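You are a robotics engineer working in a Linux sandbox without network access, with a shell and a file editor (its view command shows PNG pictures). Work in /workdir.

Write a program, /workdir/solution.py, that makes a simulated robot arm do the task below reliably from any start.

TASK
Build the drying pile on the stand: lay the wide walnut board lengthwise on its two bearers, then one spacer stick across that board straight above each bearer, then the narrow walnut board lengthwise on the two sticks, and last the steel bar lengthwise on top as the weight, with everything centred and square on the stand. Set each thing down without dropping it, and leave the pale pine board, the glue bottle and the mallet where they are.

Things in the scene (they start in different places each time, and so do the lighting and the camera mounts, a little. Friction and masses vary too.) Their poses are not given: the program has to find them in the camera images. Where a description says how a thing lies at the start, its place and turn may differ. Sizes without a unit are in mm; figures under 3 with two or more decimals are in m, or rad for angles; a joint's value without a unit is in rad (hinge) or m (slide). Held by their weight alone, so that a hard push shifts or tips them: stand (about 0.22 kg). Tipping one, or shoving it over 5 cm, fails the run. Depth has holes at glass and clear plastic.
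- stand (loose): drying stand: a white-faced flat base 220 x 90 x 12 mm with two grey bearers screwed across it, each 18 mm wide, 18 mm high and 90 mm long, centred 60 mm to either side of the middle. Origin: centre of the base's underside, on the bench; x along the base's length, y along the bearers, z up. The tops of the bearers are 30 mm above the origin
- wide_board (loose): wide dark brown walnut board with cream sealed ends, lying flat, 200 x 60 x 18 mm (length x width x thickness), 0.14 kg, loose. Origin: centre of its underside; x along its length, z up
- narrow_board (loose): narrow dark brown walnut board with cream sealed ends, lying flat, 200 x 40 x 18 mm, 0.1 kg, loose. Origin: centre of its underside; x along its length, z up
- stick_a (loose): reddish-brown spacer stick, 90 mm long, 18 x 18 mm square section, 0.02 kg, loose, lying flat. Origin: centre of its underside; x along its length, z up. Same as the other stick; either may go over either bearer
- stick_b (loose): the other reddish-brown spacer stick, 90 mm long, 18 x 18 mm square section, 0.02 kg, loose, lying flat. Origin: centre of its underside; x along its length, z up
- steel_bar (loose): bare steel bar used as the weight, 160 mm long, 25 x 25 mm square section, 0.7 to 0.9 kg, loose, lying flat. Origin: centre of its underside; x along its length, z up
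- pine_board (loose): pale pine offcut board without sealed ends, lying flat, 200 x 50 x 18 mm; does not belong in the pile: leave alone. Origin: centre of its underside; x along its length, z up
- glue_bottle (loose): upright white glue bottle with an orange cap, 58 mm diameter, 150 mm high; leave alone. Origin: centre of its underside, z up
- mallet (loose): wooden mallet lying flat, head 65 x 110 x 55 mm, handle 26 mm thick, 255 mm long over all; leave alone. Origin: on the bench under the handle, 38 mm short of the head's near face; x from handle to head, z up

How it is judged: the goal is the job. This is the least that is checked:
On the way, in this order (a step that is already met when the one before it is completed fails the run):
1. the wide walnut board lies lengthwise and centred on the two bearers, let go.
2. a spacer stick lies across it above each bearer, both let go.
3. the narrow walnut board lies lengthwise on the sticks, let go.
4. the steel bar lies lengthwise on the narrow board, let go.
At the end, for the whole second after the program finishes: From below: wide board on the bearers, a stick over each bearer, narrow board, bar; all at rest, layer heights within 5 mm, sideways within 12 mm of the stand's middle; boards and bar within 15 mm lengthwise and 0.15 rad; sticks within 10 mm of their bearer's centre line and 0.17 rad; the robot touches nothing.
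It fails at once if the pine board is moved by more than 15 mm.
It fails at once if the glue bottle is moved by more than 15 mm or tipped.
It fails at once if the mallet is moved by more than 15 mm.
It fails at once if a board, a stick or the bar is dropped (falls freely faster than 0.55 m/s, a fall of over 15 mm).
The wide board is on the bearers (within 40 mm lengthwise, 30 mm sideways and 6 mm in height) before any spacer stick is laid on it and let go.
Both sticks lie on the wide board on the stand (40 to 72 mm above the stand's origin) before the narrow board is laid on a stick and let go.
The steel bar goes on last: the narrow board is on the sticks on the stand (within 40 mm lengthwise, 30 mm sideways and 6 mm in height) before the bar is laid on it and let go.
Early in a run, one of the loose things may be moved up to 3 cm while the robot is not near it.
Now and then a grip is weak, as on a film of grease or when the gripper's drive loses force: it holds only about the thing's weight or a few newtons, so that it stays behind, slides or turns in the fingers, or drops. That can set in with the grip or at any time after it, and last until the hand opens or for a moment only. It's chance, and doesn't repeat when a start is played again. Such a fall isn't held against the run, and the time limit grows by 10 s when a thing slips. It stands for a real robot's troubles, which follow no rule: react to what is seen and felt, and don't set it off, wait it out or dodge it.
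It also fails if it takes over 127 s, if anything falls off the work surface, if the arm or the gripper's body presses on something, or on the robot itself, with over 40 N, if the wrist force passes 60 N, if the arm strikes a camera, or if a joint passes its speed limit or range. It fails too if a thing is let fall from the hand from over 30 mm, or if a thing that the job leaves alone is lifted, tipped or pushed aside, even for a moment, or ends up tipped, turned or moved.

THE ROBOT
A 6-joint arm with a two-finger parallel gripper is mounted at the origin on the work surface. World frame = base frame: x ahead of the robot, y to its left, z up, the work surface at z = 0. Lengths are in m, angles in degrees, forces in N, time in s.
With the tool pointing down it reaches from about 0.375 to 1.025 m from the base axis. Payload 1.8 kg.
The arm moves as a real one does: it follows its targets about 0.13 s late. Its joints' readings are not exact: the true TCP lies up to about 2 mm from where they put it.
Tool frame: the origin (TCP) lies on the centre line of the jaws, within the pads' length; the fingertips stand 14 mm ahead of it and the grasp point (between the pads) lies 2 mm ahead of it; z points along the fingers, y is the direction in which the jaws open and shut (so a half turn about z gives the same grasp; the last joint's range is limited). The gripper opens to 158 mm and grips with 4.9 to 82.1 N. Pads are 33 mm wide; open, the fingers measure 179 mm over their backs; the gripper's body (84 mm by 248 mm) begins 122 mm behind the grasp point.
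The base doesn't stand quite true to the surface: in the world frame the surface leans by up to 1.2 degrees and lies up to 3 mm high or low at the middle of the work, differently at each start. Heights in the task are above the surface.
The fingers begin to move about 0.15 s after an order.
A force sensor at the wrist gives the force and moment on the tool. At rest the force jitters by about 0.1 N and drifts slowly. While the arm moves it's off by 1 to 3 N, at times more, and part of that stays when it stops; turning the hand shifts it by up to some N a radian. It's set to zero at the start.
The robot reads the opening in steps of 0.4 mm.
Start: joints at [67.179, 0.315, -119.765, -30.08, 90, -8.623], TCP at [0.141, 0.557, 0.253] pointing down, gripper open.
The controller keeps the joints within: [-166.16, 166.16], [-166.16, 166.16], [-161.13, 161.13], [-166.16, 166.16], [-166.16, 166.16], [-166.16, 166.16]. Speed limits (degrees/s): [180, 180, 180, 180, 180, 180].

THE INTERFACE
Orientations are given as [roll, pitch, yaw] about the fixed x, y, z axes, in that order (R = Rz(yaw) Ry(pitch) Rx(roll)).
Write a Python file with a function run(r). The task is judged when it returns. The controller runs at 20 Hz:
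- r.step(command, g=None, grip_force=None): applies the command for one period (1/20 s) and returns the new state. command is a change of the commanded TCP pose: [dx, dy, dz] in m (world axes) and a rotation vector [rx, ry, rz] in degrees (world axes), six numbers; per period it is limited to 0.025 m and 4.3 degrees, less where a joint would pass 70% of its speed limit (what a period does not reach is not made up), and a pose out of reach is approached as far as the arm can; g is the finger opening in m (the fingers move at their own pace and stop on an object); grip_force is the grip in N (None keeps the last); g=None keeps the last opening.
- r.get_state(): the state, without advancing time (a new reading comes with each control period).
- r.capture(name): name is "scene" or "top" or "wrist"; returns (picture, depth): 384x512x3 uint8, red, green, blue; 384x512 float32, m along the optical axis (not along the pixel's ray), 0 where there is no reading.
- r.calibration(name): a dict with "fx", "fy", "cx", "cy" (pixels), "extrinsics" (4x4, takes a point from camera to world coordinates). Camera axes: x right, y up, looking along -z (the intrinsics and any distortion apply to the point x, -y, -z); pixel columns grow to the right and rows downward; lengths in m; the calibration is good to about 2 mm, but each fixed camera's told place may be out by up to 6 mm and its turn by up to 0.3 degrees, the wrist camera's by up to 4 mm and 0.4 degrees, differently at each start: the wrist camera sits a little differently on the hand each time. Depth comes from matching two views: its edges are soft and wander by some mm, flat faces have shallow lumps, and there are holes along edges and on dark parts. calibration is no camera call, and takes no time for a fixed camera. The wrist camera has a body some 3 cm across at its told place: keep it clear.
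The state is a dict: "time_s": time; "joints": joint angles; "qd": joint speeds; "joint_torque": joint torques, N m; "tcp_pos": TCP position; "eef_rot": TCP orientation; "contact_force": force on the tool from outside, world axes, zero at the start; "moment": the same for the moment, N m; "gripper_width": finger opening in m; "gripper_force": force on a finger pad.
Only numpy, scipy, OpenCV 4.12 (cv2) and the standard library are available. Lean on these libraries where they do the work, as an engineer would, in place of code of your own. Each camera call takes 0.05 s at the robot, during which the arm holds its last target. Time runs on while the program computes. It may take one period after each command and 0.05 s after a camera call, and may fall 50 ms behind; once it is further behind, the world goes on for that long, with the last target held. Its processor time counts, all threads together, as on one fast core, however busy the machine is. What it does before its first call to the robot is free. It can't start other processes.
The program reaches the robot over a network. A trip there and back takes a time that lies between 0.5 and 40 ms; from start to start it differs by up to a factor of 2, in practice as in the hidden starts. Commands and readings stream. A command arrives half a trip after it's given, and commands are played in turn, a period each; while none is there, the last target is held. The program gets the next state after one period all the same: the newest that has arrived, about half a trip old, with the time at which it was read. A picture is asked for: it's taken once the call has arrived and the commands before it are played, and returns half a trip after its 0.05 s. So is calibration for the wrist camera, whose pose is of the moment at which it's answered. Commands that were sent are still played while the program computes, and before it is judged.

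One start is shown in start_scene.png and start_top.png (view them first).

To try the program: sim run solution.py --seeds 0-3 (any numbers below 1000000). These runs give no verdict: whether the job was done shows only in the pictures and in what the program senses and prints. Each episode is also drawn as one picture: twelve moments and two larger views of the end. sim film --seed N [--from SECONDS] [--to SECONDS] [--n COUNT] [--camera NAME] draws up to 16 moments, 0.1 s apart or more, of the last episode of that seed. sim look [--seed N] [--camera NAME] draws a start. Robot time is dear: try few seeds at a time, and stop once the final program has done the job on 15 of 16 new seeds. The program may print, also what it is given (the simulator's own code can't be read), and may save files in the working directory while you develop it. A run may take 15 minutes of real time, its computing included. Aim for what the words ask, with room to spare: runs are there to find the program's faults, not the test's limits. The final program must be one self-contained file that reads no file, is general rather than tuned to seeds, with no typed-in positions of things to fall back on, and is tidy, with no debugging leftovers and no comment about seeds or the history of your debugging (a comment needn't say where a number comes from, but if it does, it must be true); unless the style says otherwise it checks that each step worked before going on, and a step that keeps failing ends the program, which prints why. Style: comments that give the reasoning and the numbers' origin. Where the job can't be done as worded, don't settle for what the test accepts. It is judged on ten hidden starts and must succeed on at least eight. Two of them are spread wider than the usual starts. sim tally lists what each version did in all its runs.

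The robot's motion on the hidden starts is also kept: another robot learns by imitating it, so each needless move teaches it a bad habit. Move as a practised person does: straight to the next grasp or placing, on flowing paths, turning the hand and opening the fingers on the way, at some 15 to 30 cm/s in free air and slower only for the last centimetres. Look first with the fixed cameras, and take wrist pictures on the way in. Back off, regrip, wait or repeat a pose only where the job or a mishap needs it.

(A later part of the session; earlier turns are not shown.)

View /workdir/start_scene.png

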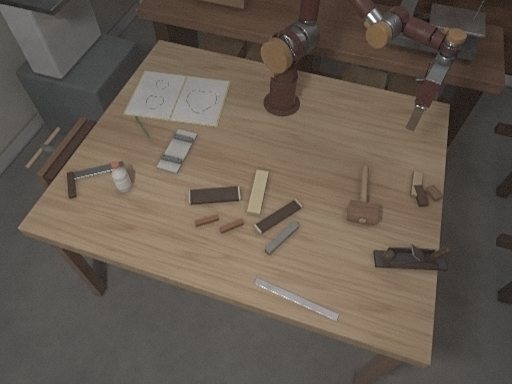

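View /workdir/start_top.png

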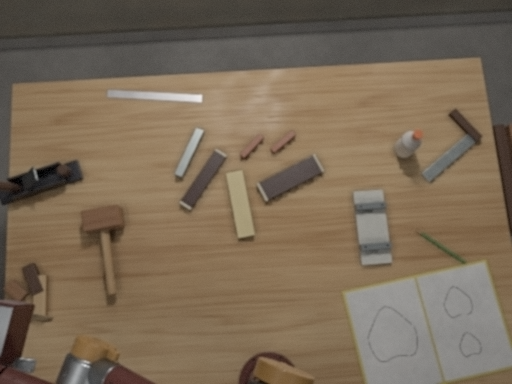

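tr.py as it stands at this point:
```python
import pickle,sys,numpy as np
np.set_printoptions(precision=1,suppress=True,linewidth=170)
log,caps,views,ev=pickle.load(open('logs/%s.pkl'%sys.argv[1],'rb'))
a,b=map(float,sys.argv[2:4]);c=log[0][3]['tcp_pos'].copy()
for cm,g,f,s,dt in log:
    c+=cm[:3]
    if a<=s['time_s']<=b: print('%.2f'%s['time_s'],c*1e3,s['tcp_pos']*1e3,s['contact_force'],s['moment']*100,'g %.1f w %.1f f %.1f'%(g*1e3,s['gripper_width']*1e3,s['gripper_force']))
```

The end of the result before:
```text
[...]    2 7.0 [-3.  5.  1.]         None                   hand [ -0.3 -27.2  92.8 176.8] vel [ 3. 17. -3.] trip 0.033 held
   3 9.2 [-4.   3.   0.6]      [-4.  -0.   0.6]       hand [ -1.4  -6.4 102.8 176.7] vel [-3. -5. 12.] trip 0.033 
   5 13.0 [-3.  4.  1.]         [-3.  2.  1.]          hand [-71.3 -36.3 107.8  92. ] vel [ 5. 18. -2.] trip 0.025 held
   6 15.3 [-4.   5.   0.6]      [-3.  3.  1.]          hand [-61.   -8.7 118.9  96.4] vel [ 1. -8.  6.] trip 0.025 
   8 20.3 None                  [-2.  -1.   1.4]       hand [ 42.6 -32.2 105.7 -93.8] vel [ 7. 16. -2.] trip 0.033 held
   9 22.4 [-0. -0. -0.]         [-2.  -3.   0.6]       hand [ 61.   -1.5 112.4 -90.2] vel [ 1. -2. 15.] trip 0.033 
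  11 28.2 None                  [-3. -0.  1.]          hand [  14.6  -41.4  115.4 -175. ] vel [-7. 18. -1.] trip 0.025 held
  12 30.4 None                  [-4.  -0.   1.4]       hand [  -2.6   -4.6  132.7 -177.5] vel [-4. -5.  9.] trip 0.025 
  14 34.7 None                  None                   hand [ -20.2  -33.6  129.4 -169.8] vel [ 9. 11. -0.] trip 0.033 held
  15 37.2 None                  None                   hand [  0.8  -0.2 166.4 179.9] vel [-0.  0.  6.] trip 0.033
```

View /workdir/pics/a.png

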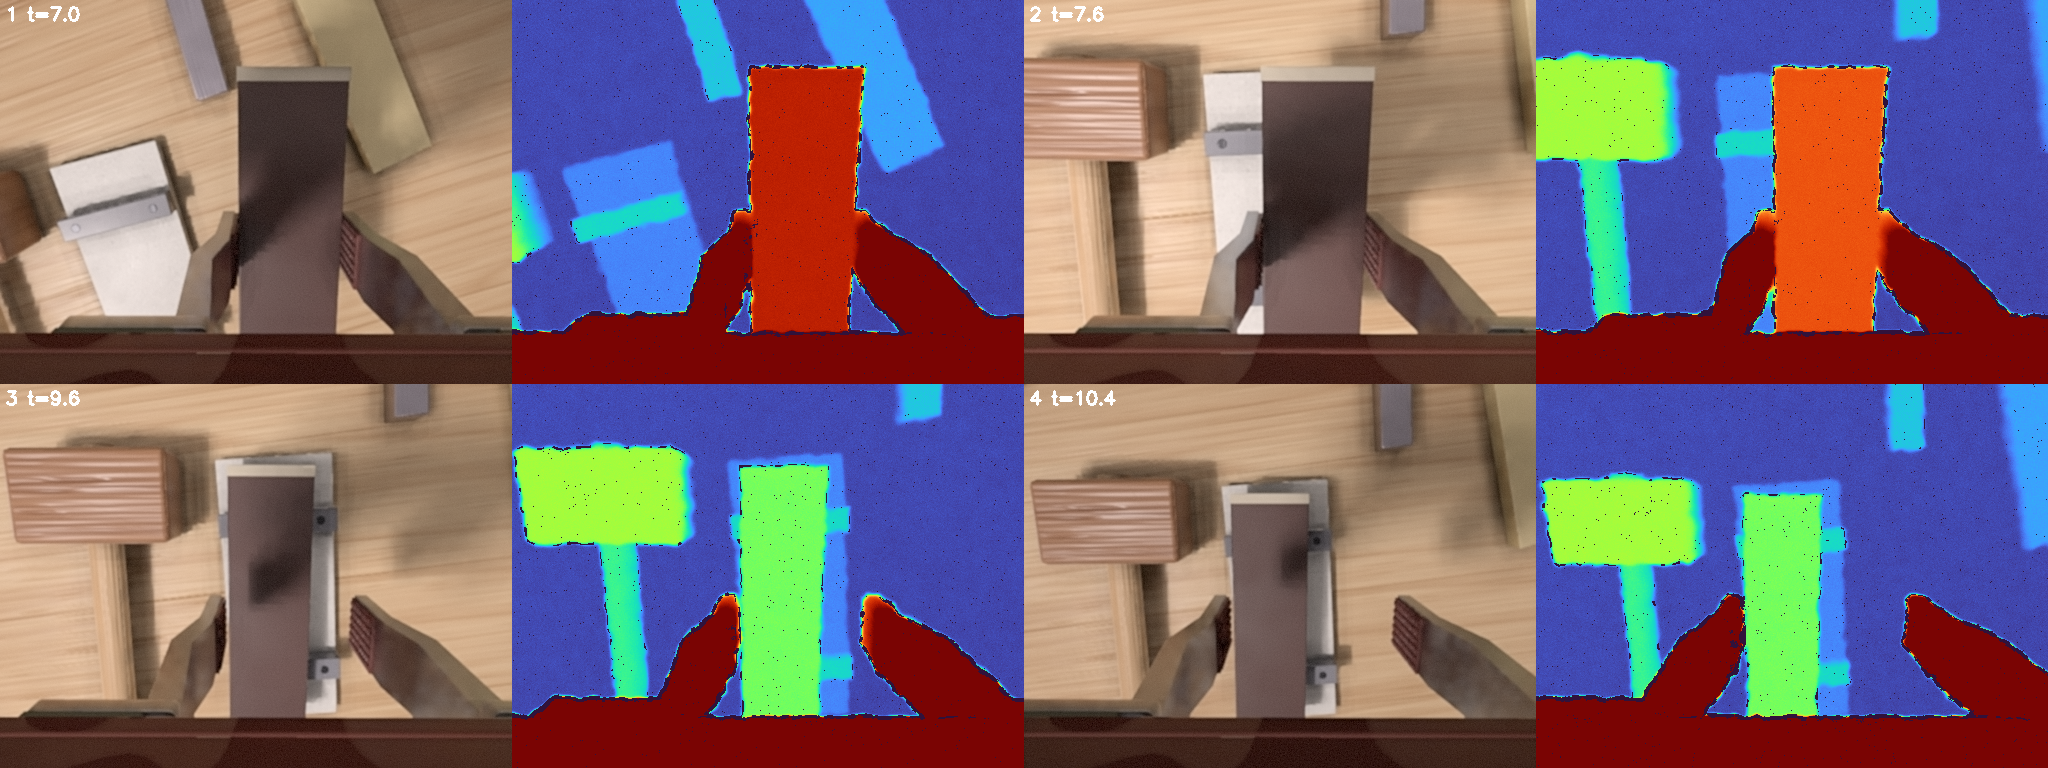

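```bash
cd /workdir; cat > t4.py <<'E'
import pickle,sys,glob,numpy as np,cv2,solution as S
np.set_printoptions(precision=1,suppress=True,linewidth=170)
out=[]
for n,ids in (('16992573',(4,6,9,12)),('16941707',(1,3,6,12)),('16923761',(1,3,6,9))):
    log,caps,views,ev=pickle.load(open('logs/%s.pkl'%n,'rb'));row=[]
    for i in ids:
        t,im,dep,cam,hand,st,parts=views[i];v=S.View(im,dep,caps['wrist_cal'],cam);v.hand=hand
        T=S.locate(v,'stand',views[-1][5],.045,12)
        f=S.model_faces(v,'stand',T)
        a=v.rectify(im,T,.0005,(520,240))[...,::-1].copy()
        e=v.rectify(f[0].evidence,T,.0005,(520,240));b=np.dstack([((e+1)*127).astype('u1')]*3)
        for x in (a,b): cv2.rectangle(x,(30,40),(209,479),(0,0,255))
        row+= [a,b]
    out.append(np.hstack(row))
cv2.imwrite('pics/a.png',np.vstack(out))
E
python3 t4.py; python3 tr.py 16941707 23.5 26.2; grep -A8 '^23.6' logs/16941707.txt
```

View /workdir/pics/a.png

```text
23.52 [ 682.7 -286.1  105.2] [ 681.3 -259.1  116.9] [ 0.6 -0.6 -1.1] [-8.7 -3.5 -1.3] g 0.0 w 18.0 f 20.0
23.65 [ 683.1 -290.   101.3] [ 682.8 -275.1  112.4] [-0.3 -2.  -0.7] [-29.3 -11.1  -0.2] g 0.0 w 18.0 f 8.1
23.70 [ 683.5 -293.    96.8] [ 682.3 -278.1  110.8] [-1.1 -1.  -0.9] [-21.9  10.6  -0.6] g 0.0 w 18.0 f 7.8
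23.75 [ 683.6 -295.1   91.8] [ 683.5 -279.2  109.4] [0.6 0.4 0.9] [ 2.9 -8.7 -0.6] g 0.0 w 18.0 f 7.7
23.80 [ 683.7 -296.4   86.7] [ 683.7 -281.2  106.2] [1.2 0.3 1. ] [  4.2 -10.1   0.3] g 0.0 w 18.0 f 7.7
23.85 [ 683.7 -297.2   81.8] [ 682.8 -284.6  101.1] [-0.2 -0.6 -0.2] [-11.   -0.4   0.8] g 0.0 w 18.0 f 7.7
23.90 [ 683.7 -297.5   77.6] [ 682.6 -287.4   95.6] [-0.4 -1.2 -0.1] [-19.7   0.2  -1.5] g 0.0 w 18.0 f 7.7
23.95 [ 683.7 -297.7   74.3] [ 683.  -288.9   90.6] [ 0.1  0.1 -0.7] [-13.2  -1.8  -0.2] g 0.0 w 18.0 f 7.7
24.00 [ 683.6 -297.7   71.6] [ 683.7 -289.5   86. ] [ 0.8  1.  -0.8] [-8.3 -6.2  0.1] g 0.0 w 18.0 f 7.7
24.05 [ 683.6 -297.8   69.5] [ 684.2 -289.9   82.2] [ 0.3  0.4 -0.9] [-8.7 -3.6 -0. ] g 0.0 w 18.0 f 7.7
24.10 [ 683.6 -297.8   67.8] [ 684.6 -290.4   79.2] [-0.2 -0.2 -1. ] [-8.4 -3.2 -0.8] g 0.0 w 18.0 f 7.7
24.15 [ 683.6 -297.8   66.4] [ 685.2 -290.8   77.1] [-0.1 -0.  -0.4] [-7.9 -2.8  0.4] g 0.0 w 18.0 f 7.7
24.20 [ 683.5 -297.8   65.4] [ 685.9 -291.    75.7] [ 0.2 -0.2  0. ] [-9.  -2.6 -1.5] g 0.0 w 18.0 f 7.7
24.25 [ 683.5 -297.8   64.5] [ 686.4 -291.2   74.5] [ 0.5 -0.2 -0. ] [-8.3 -6.   0.3] g 0.0 w 18.0 f 7.7
24.30 [ 683.5 -297.8   63.8] [ 686.7 -291.4   73.5] [ 0.6 -0.2 -0.3] [-7.7 -2.2  0.3] g 0.0 w 18.0 f 7.7
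24.35 [ 683.5 -297.8   63.3] [ 686.9 -291.6   72.7] [ 0.2 -0.6 -0.4] [-7.2 -3.2 -1.9] g 0.0 w 18.0 f 7.7
24.40 [ 683.5 -297.8   62.7] [ 687.1 -291.7   72.1] [ 0.3 -0.1 -0.7] [-8.1 -4.9 -0.1] g 0.0 w 18.0 f 7.7
24.45 [ 683.5 -297.8   62.3] [ 687.3 -291.7   71.6] [ 0.2 -0.  -0.2] [-7.  -2.4  0.6] g 0.0 w 18.0 f 7.7
24.50 [ 683.5 -297.8   61.8] [ 687.5 -291.8   71.2] [ 0.6 -0.1 -0.5] [-5.4 -2.9  0.7] g 0.0 w 18.0 f 7.7
24.55 [ 683.5 -297.8   61.4] [ 687.6 -291.9   70.8] [ 0.3 -0.1 -0.5] [-8.1 -3.8 -0.6] g 0.0 w 18.0 f 7.7
24.60 [ 683.5 -297.8   60.9] [ 687.6 -292.    70.4] [ 0.1 -0.  -0.5] [-8.7 -1.5 -0.8] g 0.0 w 18.0 f 7.7
24.65 [ 683.5 -297.8   60.5] [ 687.8 -292.    70.1] [ 0.3  0.3 -0.6] [-5.3 -3.6 -1.8] g 0.0 w 18.0 f 7.7
24.70 [ 683.4 -297.8   60. ] [ 687.9 -292.    69.6] [ 0.3  0.3 -0.4] [-7.1 -3.3  0.3] g 0.0 w 18.0 f 7.7
24.75 [ 683.4 -297.8   59.6] [ 687.9 -292.1   69.2] [ 0.5  0.2 -0.8] [-8.  -2.3  0.1] g 0.0 w 18.0 f 7.7
24.80 [ 683.4 -297.8   59.1] [ 688.  -292.2   68.8] [ 0.5 -0.  -0.4] [-10.   -5.5  -0.2] g 0.0 w 18.0 f 7.7
24.85 [ 683.4 -297.8   58.7] [ 687.8 -292.1   68.3] [ 0.4 -0.1  0.1] [-8.2 -2.5 -0.7] g 0.0 w 18.0 f 7.7
24.90 [ 683.4 -297.8   58.2] [ 687.6 -291.8   67.6] [0.7 0.1 0.2] [ -6.3 -10.5  -0.6] g 0.0 w 18.0 f 7.7
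24.95 [ 683.4 -297.8   57.8] [ 687.5 -292.    67.1] [0.6 0.3 0.5] [ -3.6 -10.3  -0.3] g 0.0 w 18.0 f 7.7
25.00 [ 683.4 -297.8   57.3] [ 687.3 -292.2   66.6] [ 0.8 -0.3  0.6] [-7.6 -9.8 -0.7] g 0.0 w 18.0 f 7.7
25.05 [ 683.4 -297.8   56.9] [ 687.  -292.2   66. ] [ 0.5 -0.2  0.7] [ -9.  -10.9  -1.4] g 0.0 w 18.0 f 7.7
25.10 [ 683.4 -297.8   56.4] [ 686.8 -292.    65.2] [ 0.8 -0.2  0.8] [-8.7 -9.6 -1.4] g 0.0 w 18.0 f 7.7
25.15 [ 683.4 -297.8   56. ] [ 686.6 -291.9   64.6] [0.8 0.  0.7] [-10.4  -9.7  -0.5] g 0.0 w 18.0 f 7.7
25.20 [ 683.4 -297.8   55.5] [ 686.5 -291.8   64. ] [ 0.6 -0.1  0.7] [ -7.9 -10.5   0.9] g 0.0 w 18.0 f 7.7
25.25 [ 683.4 -297.8   55.1] [ 686.4 -291.8   63.5] [ 0.5 -0.   0.7] [-6.7 -9.   0.9] g 0.0 w 18.0 f 7.7
25.30 [ 683.3 -297.8   54.6] [ 686.4 -291.8   63. ] [0.6 0.1 0.8] [-8.9 -9.4 -0.2] g 0.0 w 18.0 f 7.7
25.35 [ 683.3 -297.8   54.2] [ 686.3 -291.7   62.5] [ 0.5 -0.1  0.6] [-8.8 -9.8 -0.5] g 0.0 w 18.0 f 7.7
25.40 [ 683.3 -297.8   54.1] [ 686.3 -291.7   62. ] [ 0.4 -0.   0.8] [ -6.4 -10.7   1. ] g 0.0 w 18.0 f 7.7
25.45 [ 683.3 -297.8   54.1] [ 686.4 -291.9   61.9] [ 0.3 -0.1  1.6] [-8.3 -5.4 -0.1] g 34.0 w 18.0 f 7.7
25.50 [ 683.3 -297.8   54.1] [ 686.6 -292.    61.8] [0.  0.  2.8] [-6.  -0.4  0.9] g 34.0 w 18.0 f 8.2
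25.55 [ 683.3 -297.8   54.1] [ 686.7 -292.    61.7] [ 0.2 -0.   2.6] [-6.9 -2.2 -1.7] g 34.0 w 18.0 f 7.9
25.60 [ 683.3 -297.8   54.1] [ 686.4 -292.3   61.8] [-1.6 -0.6  3.5] [-16.4  34.5   0.2] g 34.0 w 21.6 f 2.2
25.65 [ 683.3 -297.8   54.1] [ 686.6 -292.3   61.8] [-0.2  0.2  2.8] [-5.   8.2 -1.1] g 34.0 w 29.4 f 1.5
25.70 [ 683.4 -297.8   55.2] [ 686.5 -292.4   61.8] [-0.6 -0.5  2.9] [-18.9  20.6  -0.3] g 34.0 w 32.5 f 1.6
25.75 [ 683.4 -297.8   58.6] [ 686.5 -292.3   61.8] [-0.8  0.   3.2] [-10.3  22.8  -0.3] g 34.0 w 33.3 f 1.7
25.80 [ 683.5 -297.8   64.2] [ 686.5 -292.3   61.8] [-0.7 -0.   3.3] [-9.8 18.5  0.3] g 34.0 w 33.7 f 1.8
25.85 [ 683.7 -297.8   72.1] [ 686.5 -292.3   61.9] [ 1.7 -1.2  1.2] [-32.5 -29.9  -0.2] g 34.0 w 34.1 f 0.7
25.90 [ 683.8 -297.9   82.2] [ 684.4 -291.    62.3] [ 1.7 -0.2 -2.3] [-16.3 -12.8   0.9] g 34.0 w 34.1 f 0.1
25.95 [ 684.  -297.9   94. ] [ 681.5 -289.1   65.1] [-0.2  0.8 -2.9] [-2.3  1.5 -1. ] g 34.0 w 34.1 f 0.0
26.00 [ 683.9 -297.7  104.2] [ 680.4 -288.4   72.4] [-1.2  0.9 -2.7] [-2.3  4.7  0.1] g 34.0 w 34.1 f 0.0
26.05 [ 682.4 -297.   111.8] [ 681.3 -288.9   83.6] [ 1.2  0.  -0.6] [-8.1 -1.4 -0.5] g 34.0 w 34.1 f 0.0
26.10 [ 678.7 -295.3  117.3] [ 683.2 -290.1   96.2] [2.5 0.  0.9] [-12.4  -9.7  -0.7] g 34.0 w 34.1 f 0.0
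26.15 [ 672.6 -292.5  121.7] [ 684.1 -290.7  107.7] [ 1.9 -1.7  1.3] [-17.5 -19.2   1.5] g 34.0 w 34.1 f 0.0
26.20 [ 664.4 -288.7  125.3] [ 683.  -289.9  116.2] [ 1.3 -0.2  0. ] [-12.2  -3.9   0.9] g 34.0 w 34.1 f 0.0
23.6 look 11 level 2.4 [ 679.8 -262.4  115.3   91.3   -0.4   -0.1]
23.6    locate stand None
23.6    locate stick [-1.   0.   0.1 -0.6  0.4 -0.5]
23.6    SEAT stick [ 0.   0.  -0.5  0.  -0.   0. ] [-1.   0.  -1.4  0.   0.4  0. ]
26.3 look 12 level 2.1 [ 676.2 -287.2  124.5   95.2   -0.5   -0.1]
26.3    locate stand [-0.   4.   0.  -0.4 -0.   0. ]
26.4    locate stick [ 2.   7.   0.1  1.4 -0.5 -1.7]
26.4    locate stick [ 1.  -2.   5.9  0.4  0.8  0.3]
26.4 PLACED stick [-1.4 -2.4 -0.1  1.  -0.   0. ] True
27.1 look 13 level 2.2 [ 595.5 -290.7  149.1   94.    -0.4   -0. ]
27.1    locate stick [ 1.  -1.   0.6 -0.  -0.5 -2. ]
27.1    grasp stick (array([ 0. ,  0. , -0.5,  0. , -0. ,  0. ]), 58)
```

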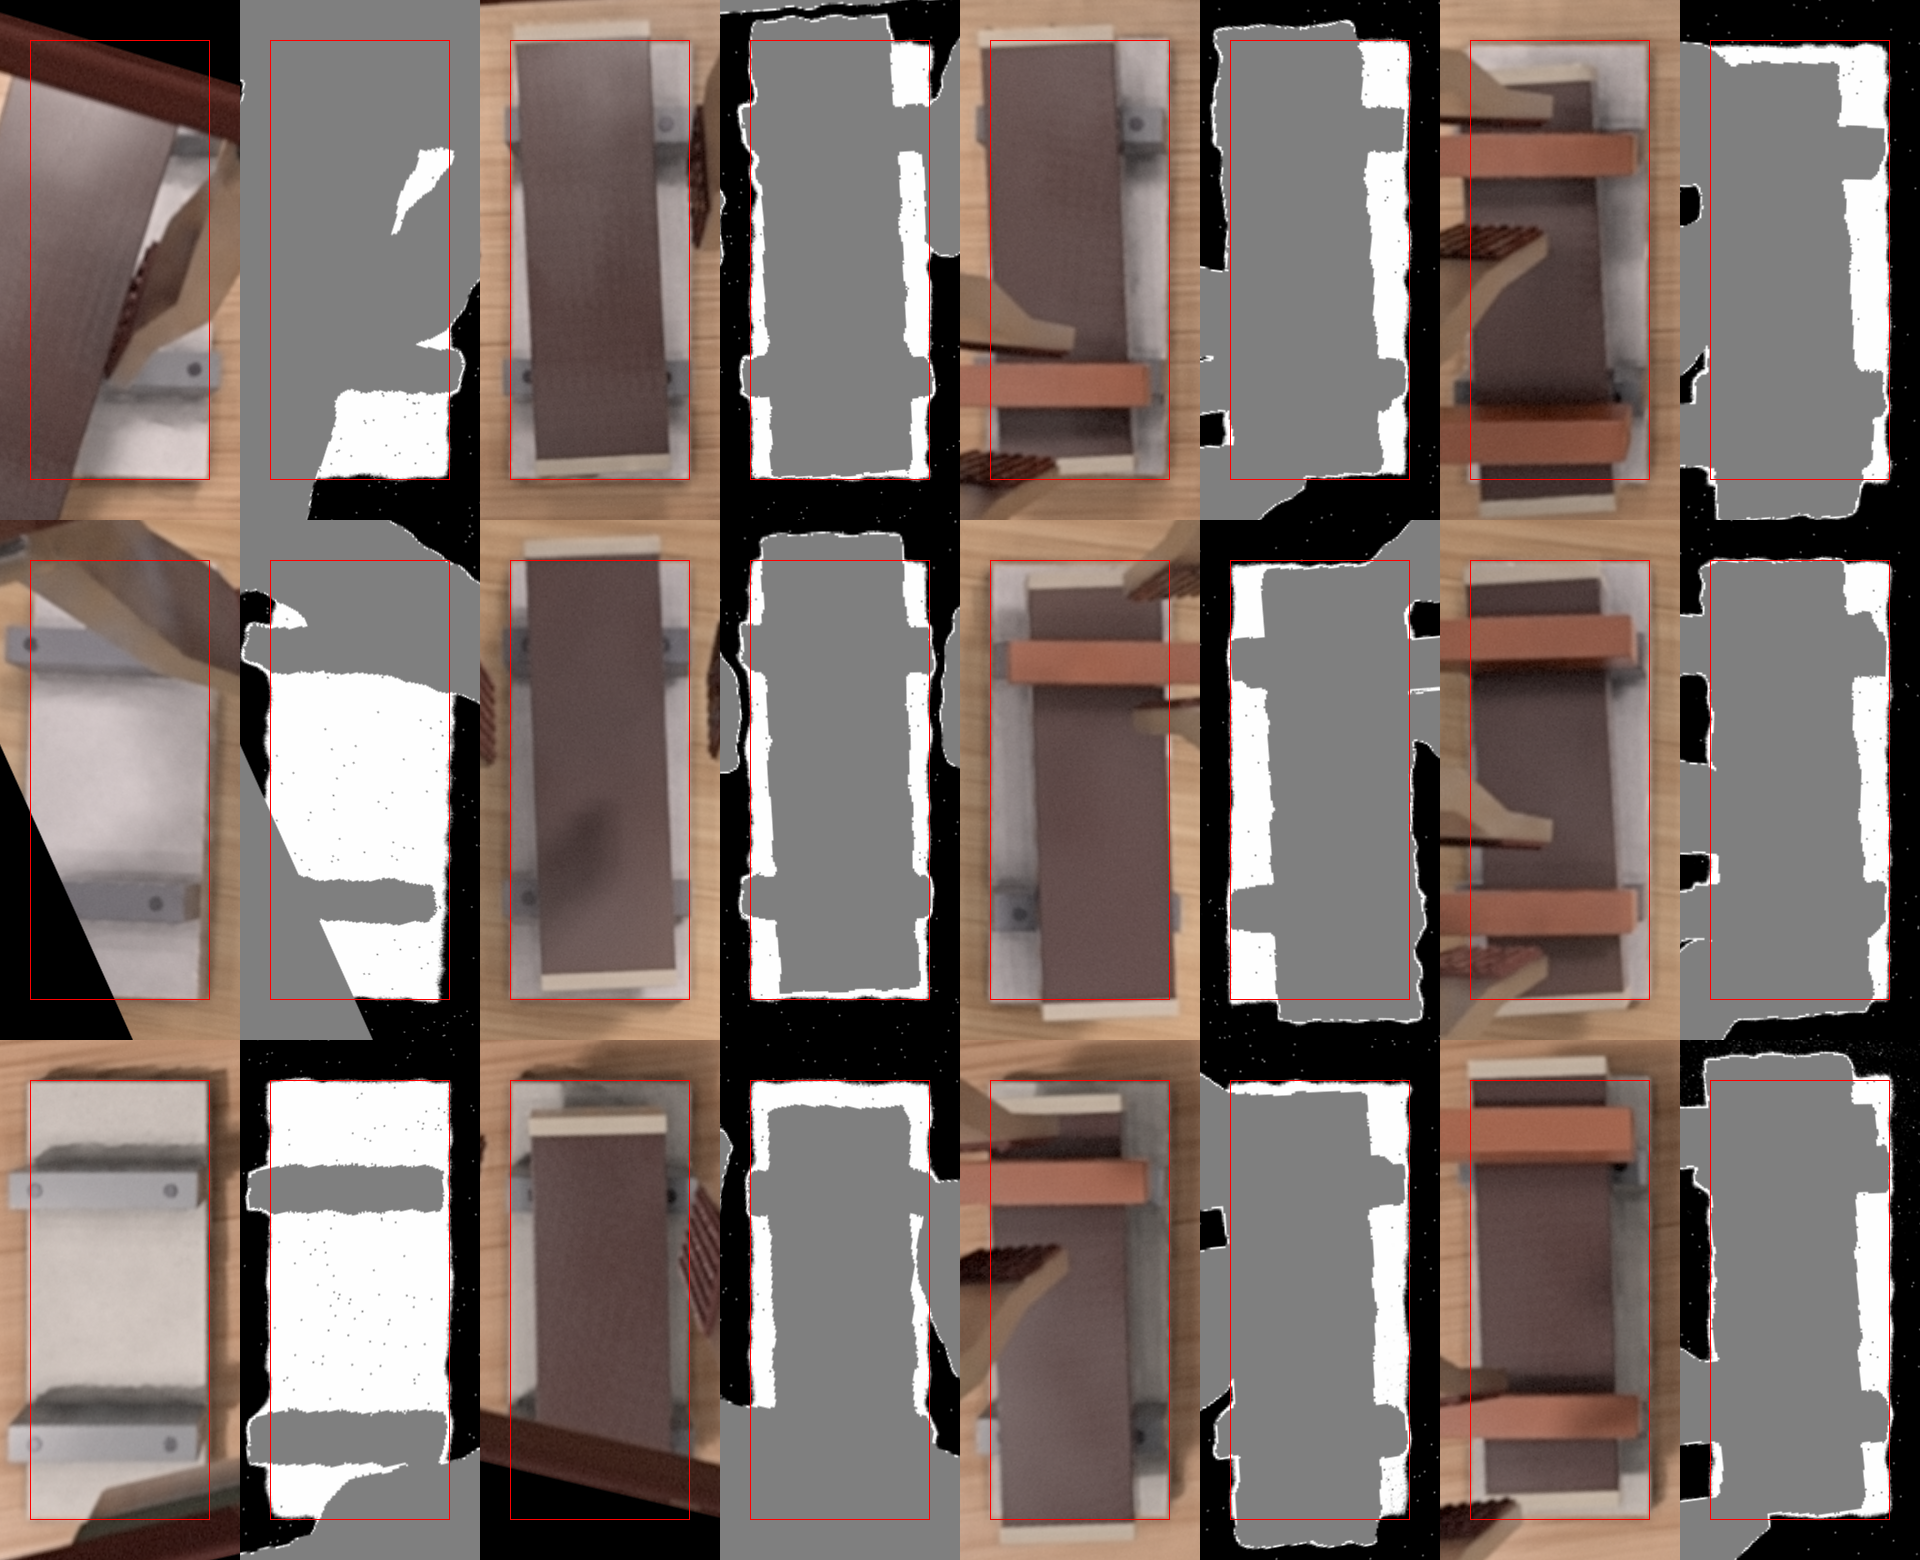

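```bash
cd /workdir; grep -h halt logs/*.txt | awk '{printf "%s ",$4}'; echo; python3 tr.py 16954321 28.9 32.4; echo; python3 tr.py 17000103 11.4 12.3; echo;  python3 tr.py 16992573 4.9 6.3; cat > wk.py <<'E'
import pickle,glob,numpy as np,sys
for f in sorted(glob.glob('logs/*.pkl')):
    log=pickle.load(open(f,'rb'))[0];seg=[]
    for l in log+[(0,1,0,0,0)]:
        if l[1]==0: seg.append(l)
        elif seg:
            F=np.array([x[3]['gripper_force'] for x in seg[9:]]);W=np.array([x[3]['gripper_width'] for x in seg[9:]])
            if len(F) and (F.min()<.85*seg[0][2] or np.ptp(W)>.001): print(f,'%.1f'%seg[0][3]['time_s'],seg[0][2],F[::3].round(0),np.ptp(W).round(4))
            seg=[]
E
python3 wk.py; python3 show.py 16954321 13 14 15 16 17 18
```

View /workdir/pics/b.png

```text
13 14 12 12 11 12 11 12 11 11 9 10 13 12 11 11 9 12 11 13 10 11 13 10 13 11 13 12 10 9 11 11 10 9 13 12 13 12 14 14 
28.94 [607.  312.2  15.1] [610.2 318.3  22.7] [-0.4  0.  -0.8] [-11.    2.   -2.1] g 0.0 w 80.0 f 0.0
28.99 [607.  312.2  15.1] [610.  318.4  22.2] [-0.3 -0.1 -0.5] [-9.7  1.  -0.3] g 0.0 w 78.0 f 0.0
29.04 [607.  312.2  15.1] [610.2 318.6  22.4] [-0.2 -0.3 -0.2] [-7.3  1.1 -0.2] g 0.0 w 67.8 f 0.0
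29.09 [607.  312.2  15.1] [610.4 318.7  22.7] [-0.2 -0.2 -0.2] [-8.8 -1.1  0.5] g 0.0 w 54.5 f 0.0
29.14 [607.  312.2  15.1] [610.2 318.8  22.6] [-1.6  0.2 -2.4] [  8.4 -34.7  -1.7] g 0.0 w 40.4 f 2.1
29.19 [607.  312.2  15.1] [610.3 318.8  22.7] [ 0.1 -0.3 -0.1] [-7.1 -6.1  0.4] g 0.0 w 40.0 f 30.0
29.24 [607.  312.2  16.3] [610.4 318.8  22.7] [-0.4 -0.3  0.8] [-8.6  6.4 -0.3] g 0.0 w 40.0 f 30.0
29.29 [607.  312.2  19.6] [610.4 318.8  22.7] [-0.3 -0.3  1. ] [-7.6  4.7  1. ] g 0.0 w 40.0 f 30.0
29.34 [607.  312.1  25.3] [610.3 318.8  22.7] [ 0.1 -0.1  0.4] [-5.4 -6.3  0.9] g 0.0 w 40.0 f 22.5
29.39 [606.9 311.9  33.1] [610.  318.6  22.6] [ 0.9  0.1 -1.1] [ -1.8 -11.3  -0.6] g 0.0 w 40.0 f 4.4
29.44 [606.9 311.8  43.2] [608.5 317.8  23.9] [ 0.1 -0.4 -2.5] [-10.6  -2.8   0.5] g 0.0 w 40.0 f 2.9
29.49 [606.8 311.6  55.5] [607.1 317.3  28.5] [ 0.4 -0.7 -3.1] [-12.3   1.8  -0.7] g 0.0 w 40.0 f 2.8
29.54 [606.6 310.9  67.1] [606.9 317.5  36.8] [ 1.5  1.1 -1.9] [ -0.7 -14.3  -1.5] g 0.0 w 39.6 f 0.5
29.59 [606.  308.5  76.1] [606.9 317.5  47.5] [ 0.4 -0.9 -0.4] [-7.1 -1.8 -1. ] g 0.0 w 16.9 f 0.0
29.64 [605.6 306.8  82. ] [606.3 317.1  58.6] [ 0.7 -1.3  0.3] [-10.1   0.2  -1.7] g 52.0 w 5.9 f 0.0
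29.69 [605.4 306.   85. ] [605.5 317.   69.4] [-1.   0.5  0.7] [-8.5  3.7  0.5] g 52.0 w 2.0 f 0.0
29.74 [605.4 306.   85. ] [605.3 317.1  78.9] [-1.5  0.6  1.7] [-6.5  4.7  0.3] g 52.0 w 0.8 f 0.0
29.79 [605.4 306.   86.2] [605.2 317.   85.8] [-1.  -0.6  1.6] [-11.6   5.7   0.5] g 52.0 w 2.7 f 0.0
29.84 [605.4 305.4  89.6] [605.2 316.7  89.3] [-0.7 -0.   1.2] [-5.6  1.3 -1. ] g 80.0 w 12.5 f 0.0
29.89 [605.4 304.6  95.2] [604.6 315.7  90. ] [-0.8 -0.2  0.1] [-5.8 -0.5  2.1] g 80.0 w 25.9 f 0.0
29.94 [605.5 304.  101.8] [603.3 314.1  90.4] [-1.  -0.9 -2.2] [-9.5  2.8 -1.4] g 80.0 w 40.0 f 0.0
29.99 [605.8 303.8 106.1] [602.6 312.6  92.9] [-1.1 -1.4 -2.7] [-11.2   8.4   0.6] g 80.0 w 50.2 f 0.0
30.04 [605.8 303.8 106.1] [603.5 311.6  98.5] [-1.  -1.5 -1.9] [-14.4  12.5  -1.7] g 80.0 w 62.7 f 0.0
30.17 [605.8 304.1 105. ] [610.1 311.9 114.2] [0.2 0.5 2.9] [-3.6 -9.9 -0.9] g 80.0 w 78.8 f 0.0
30.22 [605.7 305.  101.8] [610.  311.3 114.7] [-0.2  0.3  1.1] [-9.6 -3.4 -0.2] g 80.0 w 79.6 f 0.0
30.27 [605.6 306.3  96.4] [608.7 310.6 113. ] [-0.7 -0.6 -1. ] [-13.5   6.2  -1. ] g 80.0 w 80.0 f 0.0
30.32 [605.5 307.5  88.7] [608.4 310.6 112.3] [-1.2 -1.1 -0.8] [-18.2  14.7   1.2] g 80.0 w 80.0 f 0.0
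30.45 [605.2 308.1  80.2] [611.1 311.6 102.9] [ 0.9 -0.3 -1.3] [-5.1 -9.6 -0.7] g 80.0 w 80.0 f 0.0
30.50 [605.2 308.5  71.9] [609.2 310.4  97.2] [-1.5 -1.7 -2.5] [-27.   17.2   0.1] g 80.0 w 80.0 f 0.0
30.55 [605.2 308.5  64. ] [610.2 311.9  94.2] [-0.8  0.3  0.9] [-7.4  9.5  1. ] g 80.0 w 80.0 f 0.0
30.60 [605.3 308.5  56.5] [612.5 313.1  89.6] [1.3 1.1 2. ] [  1.7 -10.4  -0.2] g 80.0 w 80.0 f 0.0
30.65 [605.3 308.5  49.4] [612.4 312.5  81.4] [-0.4 -0.6  1. ] [-10.5  -7.    0.6] g 80.0 w 80.0 f 0.0
30.70 [605.4 308.6  42.7] [610.7 311.9  71.7] [-1.8 -1.  -0.8] [-14.5   5.   -1. ] g 80.0 w 80.0 f 0.0
30.75 [605.4 308.7  36.4] [609.6 311.9  63.2] [-0.9 -0.1 -0.9] [-11.1   8.7  -0.3] g 80.0 w 80.0 f 0.0
30.80 [605.5 308.8  30.8] [609.8 312.   56.1] [-0.7 -0.5 -0.5] [-6.5  5.7 -0.5] g 80.0 w 80.0 f 0.0
30.85 [605.5 308.8  26.3] [610.5 311.8  49.8] [ 0.  -0.9 -0.2] [-12.   -2.2   1. ] g 80.0 w 80.0 f 0.0
30.90 [605.5 308.9  22.7] [610.6 311.9  43.6] [ 0.  -1.  -0.4] [-12.3  -5.5   0.2] g 80.0 w 80.0 f 0.0
30.95 [605.5 308.9  19.8] [609.9 312.5  37.8] [-0.9 -0.9 -0.4] [-9.2 -1.   0.5] g 80.0 w 80.0 f 0.0
31.00 [605.5 309.   17.5] [609.  313.2  32.9] [-0.6 -0.3 -0.7] [-7.3  4.  -0.6] g 80.0 w 80.0 f 0.0
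31.05 [605.5 309.   15.7] [608.7 313.6  29.2] [-0.1 -0.2 -1.1] [-10.    4.    0.2] g 80.0 w 80.0 f 0.0
31.10 [605.5 309.   15.1] [608.7 314.1  26.5] [-0.4 -0.6 -0.8] [-9.3 -0.5 -0.3] g 80.0 w 80.0 f 0.0
31.15 [605.5 309.   15.1] [608.8 314.6  24.5] [ 0.  -0.1 -0.6] [-8.1 -1.3  0. ] g 0.0 w 80.0 f 0.0
31.20 [605.5 309.   15.1] [608.6 314.9  23. ] [ 0.1 -0.3 -0.8] [-7.5 -0.2 -0.9] g 0.0 w 80.0 f 0.0
31.25 [605.5 309.   15.1] [608.3 315.1  22.2] [-0.4 -0.4 -0.7] [-9.3  1.8  0. ] g 0.0 w 80.0 f 0.0
31.30 [605.5 309.   15.1] [608.3 315.3  22.2] [-0.1 -0.3 -0.5] [-7.6  1.8  2.3] g 0.0 w 78.0 f 0.0
31.35 [605.5 309.   15.1] [608.6 315.5  22.5] [-0.3 -0.4 -0.1] [-8.3  0.8  0.7] g 0.0 w 67.8 f 0.0
31.40 [605.5 309.   15.1] [608.7 315.7  22.7] [-0.   0.  -0.1] [-8.  -2.1 -0.1] g 0.0 w 54.5 f 0.0
31.45 [605.5 309.   15.1] [608.4 315.7  22.4] [-0.4 -0.1 -1. ] [-5.3  8.7  2.6] g 0.0 w 40.4 f 0.0
31.50 [605.5 309.   15.1] [608.5 315.7  22.5] [-0.3 -0.1 -1.3] [-8.3  3.  -0.3] g 0.0 w 40.0 f 30.0
31.55 [605.5 309.   16.3] [608.5 315.7  22.4] [-0.4 -0.1 -0.9] [-7.2  1.9 -1.1] g 0.0 w 40.0 f 30.0
31.60 [605.5 308.9  19.6] [608.5 315.7  22.4] [-0.2 -0.2 -0.7] [-5.4  1.1 -1.6] g 0.0 w 40.0 f 30.0
31.65 [605.5 308.8  25.3] [608.5 315.7  22.4] [-0.2 -0.2 -0.5] [-9.8  4.6 -0.2] g 0.0 w 40.0 f 30.0
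31.70 [605.4 308.7  33.1] [608.3 315.6  22.5] [ 0.6  0.3 -1.6] [-2.7 -9.3 -0.9] g 0.0 w 40.0 f 7.9
31.75 [605.4 308.6  43.3] [606.8 314.7  23.8] [ 0.3 -1.4 -3.4] [-10.8  -0.8  -1.5] g 0.0 w 40.0 f 5.2
31.80 [605.3 308.3  55.6] [605.5 314.3  28.5] [-0.5 -1.6 -3.2] [-13.3   1.7  -1.5] g 0.0 w 40.0 f 5.0
31.85 [605.1 307.7  67.1] [605.3 314.6  36.9] [ 0.2  0.2 -2.4] [-5.8  1.3 -1.2] g 0.0 w 39.2 f 0.0
31.90 [604.5 305.2  76.1] [605.3 314.5  47.5] [-0.3  0.4 -0.6] [-7.4 -2.5  0. ] g 0.0 w 14.9 f 0.0
31.95 [604.1 303.6  82. ] [604.7 314.1  58.7] [-0.3 -0.5 -0.9] [-11.2  -1.9   0.9] g 52.0 w 5.1 f 0.0
32.00 [603.9 302.8  85. ] [603.9 314.   69.4] [-0.5  0.1 -0.3] [-9.4  1.2 -1.4] g 52.0 w 2.0 f 0.0
32.05 [603.9 302.8  85. ] [603.6 314.2  78.9] [-0.7  0.3  1.5] [-6.7  4.8  0.1] g 52.0 w 0.8 f 0.0
32.10 [603.9 302.8  86.2] [603.7 314.   85.8] [-1.2 -0.5  1.8] [-9.8  6.7  0.7] g 52.0 w 2.7 f 0.0
32.15 [603.9 302.5  89.6] [603.7 313.7  89.4] [-0.4  0.3  2. ] [-5.4  2.1  0.8] g 80.0 w 12.5 f 0.0
32.20 [603.8 302.   95.2] [603.2 312.6  90.3] [-0.2  0.5 -0. ] [-8.  -0.4 -0.3] g 80.0 w 25.9 f 0.0
32.25 [603.8 301.8 101.8] [602.  311.1  90.5] [-0.6 -0.2 -1.7] [-11.1   3.   -1.2] g 80.0 w 40.0 f 0.0
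32.30 [604.1 301.7 106. ] [601.2 309.8  92.9] [-0.7  0.  -2.3] [-14.    8.7   0.6] g 80.0 w 50.2 f 0.0
32.35 [604.1 301.7 106. ] [601.9 309.2  98.5] [-0.6  0.6 -1.1] [-13.8   9.5  -0.1] g 80.0 w 62.7 f 0.0

11.42 [407.7 341.2  41.7] [411.1 348.3  52. ] [ 0.5 -0.5 -1.1] [-13.8  -0.6  -2.4] g 0.0 w 74.5 f 0.0
11.47 [407.7 341.2  41.7] [411.  348.2  51.9] [-2.4  0.8  1.2] [-59.4  52.3  -1.9] g 0.0 w 60.4 f 2.4
11.52 [407.7 341.2  41.7] [410.9 348.2  51.8] [ 0.6 -0.5 -1.3] [-15.2  -8.8  -2.3] g 0.0 w 60.0 f 30.0
11.57 [407.7 341.2  42.9] [410.9 348.1  51.8] [ 0.8 -0.5 -0.9] [-14.8  -8.4  -1.3] g 0.0 w 60.0 f 30.0
11.62 [407.7 341.1  46.2] [410.8 348.1  51.8] [ 0.8 -0.4 -0.5] [-12.6  -9.4  -0.7] g 0.0 w 60.0 f 30.0
11.67 [407.7 341.1  51.8] [410.8 348.1  51.8] [ 0.7 -0.4 -0.3] [-10.   -6.6  -0.3] g 0.0 w 60.0 f 22.7
11.72 [407.7 340.9  59.6] [410.4 347.8  52. ] [ 1. -0. -3.] [ -1.1 -13.5  -2.6] g 0.0 w 60.0 f 12.8
11.77 [407.7 340.2  67.4] [408.7 346.3  53.6] [-0.  -1.7 -4.7] [-23.8  -0.8  -0.7] g 0.0 w 60.0 f 11.9
11.82 [407.7 338.3  72.6] [407.2 345.9  58.3] [-0.8 -0.9 -3.5] [-13.2   2.5  -0.8] g 0.0 w 60.0 f 11.8
11.87 [407.7 334.8  75.1] [406.8 345.7  65.2] [ 0.5 -1.4 -1.9] [-10.8  -4.5  -2.2] g 0.0 w 59.6 f 11.8
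11.99 [407.6 331.3  74.6] [407.  345.1  80.3] [ 0.2 -0.2  0.2] [-10.2   5.6  -2.3] g 0.0 w 7.8 f 0.0
12.04 [407.6 329.6  74.4] [407.7 344.1  82.5] [ 0.7 -0.2 -0.3] [-13.2  -4.4  -0.7] g 72.0 w 2.7 f 0.0
12.09 [407.6 329.6  74.4] [408.2 342.6  83.2] [ 0.1  0.2 -1.2] [-11.1   6.9  -0.8] g 72.0 w 0.8 f 0.0
12.14 [407.6 329.5  75.5] [409.5 340.5  83.8] [ 0.8 -0.5 -0.1] [-15.5  -5.8   0.4] g 72.0 w 0.4 f 0.0
12.19 [407.6 329.4  78.9] [410.1 338.8  83.9] [ 1.  -1.4 -0.7] [-20.1  -5.4   1.6] g 72.0 w 2.7 f 0.0
12.24 [407.6 329.3  84.5] [409.5 337.7  83.8] [ 0.5 -0.3 -1.4] [-10.9   0.9  -2.4] g 72.0 w 12.5 f 0.0
12.29 [407.6 329.2  92.4] [408.9 336.4  84.7] [ 0.4 -0.3 -2.7] [-16.4  -1.8  -1.1] g 100.0 w 25.9 f 0.0

4.93 [ 620.5 -120.    26.8] [ 625.7 -113.8   47.6] [ 0.6 -0.3 -0.3] [-7.6 -2.8  2.8] g 100.0 w 100.0 f 0.0
4.98 [ 620.4 -120.    24.4] [ 625.1 -113.9   42.3] [ 0.3 -1.1 -1.3] [-10.   -0.9   2.5] g 100.0 w 100.0 f 0.0
5.03 [ 620.4 -120.1   21.9] [ 624.6 -113.9   38. ] [ 0.1 -0.8 -0.5] [-9.8 -0.2  2.2] g 100.0 w 100.0 f 0.0
5.08 [ 620.4 -120.2   20.4] [ 624.3 -113.8   34.5] [ 0.3 -1.  -0.7] [-9.2 -2.5  1.9] g 100.0 w 100.0 f 0.0
5.13 [ 620.4 -120.3   20. ] [ 624.3 -113.9   31.8] [ 0.8 -0.9 -0.9] [-8.  -4.3  1. ] g 0.0 w 100.0 f 0.0
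5.18 [ 620.4 -120.4   19.7] [ 624.  -114.    29.5] [-0.2 -1.2 -1. ] [-11.6  -2.8   0.8] g 0.0 w 100.0 f 0.0
5.23 [ 620.4 -120.5   19.5] [ 623.5 -114.1   27.8] [-0.3 -0.9 -1.1] [-8.6 -1.   1.5] g 0.0 w 100.0 f 0.0
5.28 [ 620.4 -120.6   19.4] [ 623.4 -114.2   27.1] [-0.1 -0.7 -0.6] [-8.6  0.   0.9] g 0.0 w 96.4 f 0.0
5.33 [ 620.4 -120.6   19.4] [ 623.7 -114.3   26.9] [-0.1 -0.7 -0.4] [-8.1 -0.5  1.6] g 0.0 w 85.8 f 0.0
5.38 [ 620.4 -120.7   19.4] [ 623.8 -114.5   26.9] [ 0.1 -0.8 -0.1] [-9.5 -2.5  3.6] g 0.0 w 72.1 f 0.0
5.43 [ 620.4 -120.7   19.4] [ 623.7 -114.9   26.8] [-0.6 -0.1  2.2] [-13.2  27.    6.1] g 0.0 w 59.6 f 29.6
5.48 [ 620.4 -120.7   19.4] [ 623.8 -114.9   26.8] [-0.  -0.9  1.1] [-9.9 10.1  0.3] g 0.0 w 59.6 f 30.0
5.53 [ 620.4 -120.7   20.5] [ 623.8 -114.9   26.8] [-0.2 -0.7  0.7] [-12.    9.    1.1] g 0.0 w 59.6 f 30.0
5.58 [ 620.5 -120.7   23.9] [ 623.8 -114.9   26.7] [-0.2 -0.7  0.9] [-8.7 10.3  2.1] g 0.0 w 59.6 f 30.0
5.63 [ 620.5 -120.7   29.5] [ 623.8 -114.9   26.8] [ 0.3 -0.8  0.2] [-15.9  -5.3   3.3] g 0.0 w 59.6 f 30.0
5.68 [ 620.7 -120.7   37.4] [ 623.4 -114.7   26.9] [ 1.  -0.7 -1.3] [ -7.7 -20.2   2. ] g 0.0 w 60.0 f 5.6
5.73 [ 620.8 -120.7   47.5] [ 621.6 -114.4   28.8] [-0.6 -0.9 -2.7] [-12.    1.9   1.9] g 0.0 w 60.0 f 3.4
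5.78 [ 621.  -120.7   59.8] [ 620.8 -113.8   34.3] [-0.9 -0.5 -1.9] [-0.8 -3.5  3.3] g 0.0 w 58.0 f 0.0
5.83 [ 620.8 -120.5   71.4] [ 620.4 -113.7   42.7] [-0.  -0.8 -1.2] [ -7.9 -10.2   0.4] g 0.0 w 28.6 f 0.0
5.88 [ 620.7 -120.3   80.1] [ 619.3 -113.6   52.3] [ 0.1 -0.9 -1.7] [-15.3   1.6   2.2] g 72.0 w 10.2 f 0.0
5.93 [ 620.6 -120.2   85.9] [ 619.2 -113.3   63.3] [-0.9  0.2 -0.2] [-8.5  1.2  2.5] g 72.0 w 3.5 f 0.0
5.98 [ 620.6 -120.2   88.8] [ 620.6 -113.5   74.8] [-0.1  0.5  1.3] [-5.4 -1.9  1.8] g 72.0 w 1.2 f 0.0
6.03 [ 620.6 -120.2   88.8] [ 622.1 -114.1   84.3] [ 0.4 -1.1  2.2] [-11.3  -6.9   1.7] g 72.0 w 4.3 f 0.0
6.08 [ 620.6 -120.2   89.9] [ 622.5 -114.4   90.2] [-0.3 -1.5  3.6] [-12.2  -3.2   2.1] g 72.0 w 14.9 f 0.0
6.13 [ 620.7 -120.2   93.3] [ 622.2 -114.1   92.6] [ 0.4 -0.6  1.5] [-9.1 -8.   1.5] g 100.0 w 28.6 f 0.0
6.18 [ 620.7 -120.2   98.9] [ 620.9 -113.8   93. ] [-0.1 -0.7 -0.3] [-9.3 -5.7  2.6] g 100.0 w 43.1 f 0.0
6.23 [ 620.8 -120.2  105.6] [ 619.4 -113.6   93.8] [-0.6 -0.6 -1.4] [-12.6   0.6   3. ] g 100.0 w 58.0 f 0.0
6.28 [ 621.2 -120.3  110.2] [ 618.9 -113.3   97.1] [-0.5 -0.7 -1.3] [-10.3   2.9   3.3] g 100.0 w 70.6 f 0.0
logs/16941707.pkl 21.4 20.0 [20. 20. 20. 20. 20. 20. 20. 20. 20. 20. 20. 20.  8.  8.  8.  8.  8.  8.
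  8.  8.  8.  8.  8.  8.] 0.0
logs/16954321.pkl 28.8 30.0 [30.  3.  0.] 0.0231
logs/16954321.pkl 31.1 30.0 [30.  5.  0.] 0.0251
logs/16992573.pkl 5.1 30.0 [30.  3.] 0.0314
logs/17000103.pkl 11.2 30.0 [30. 12.  0.] 0.0521
logs/17000103.pkl 18.9 20.0 [20. 20. 20. 20. 15.  2. 20. 20. 20. 20. 20. 20. 20. 20. 20. 20. 20. 20.
 20. 20. 20. 20. 20. 20.] 0.0
slow steps [(0.6, 0.694), (6.9, 0.059), (13.2, 0.056), (30.2, 0.055)]
```

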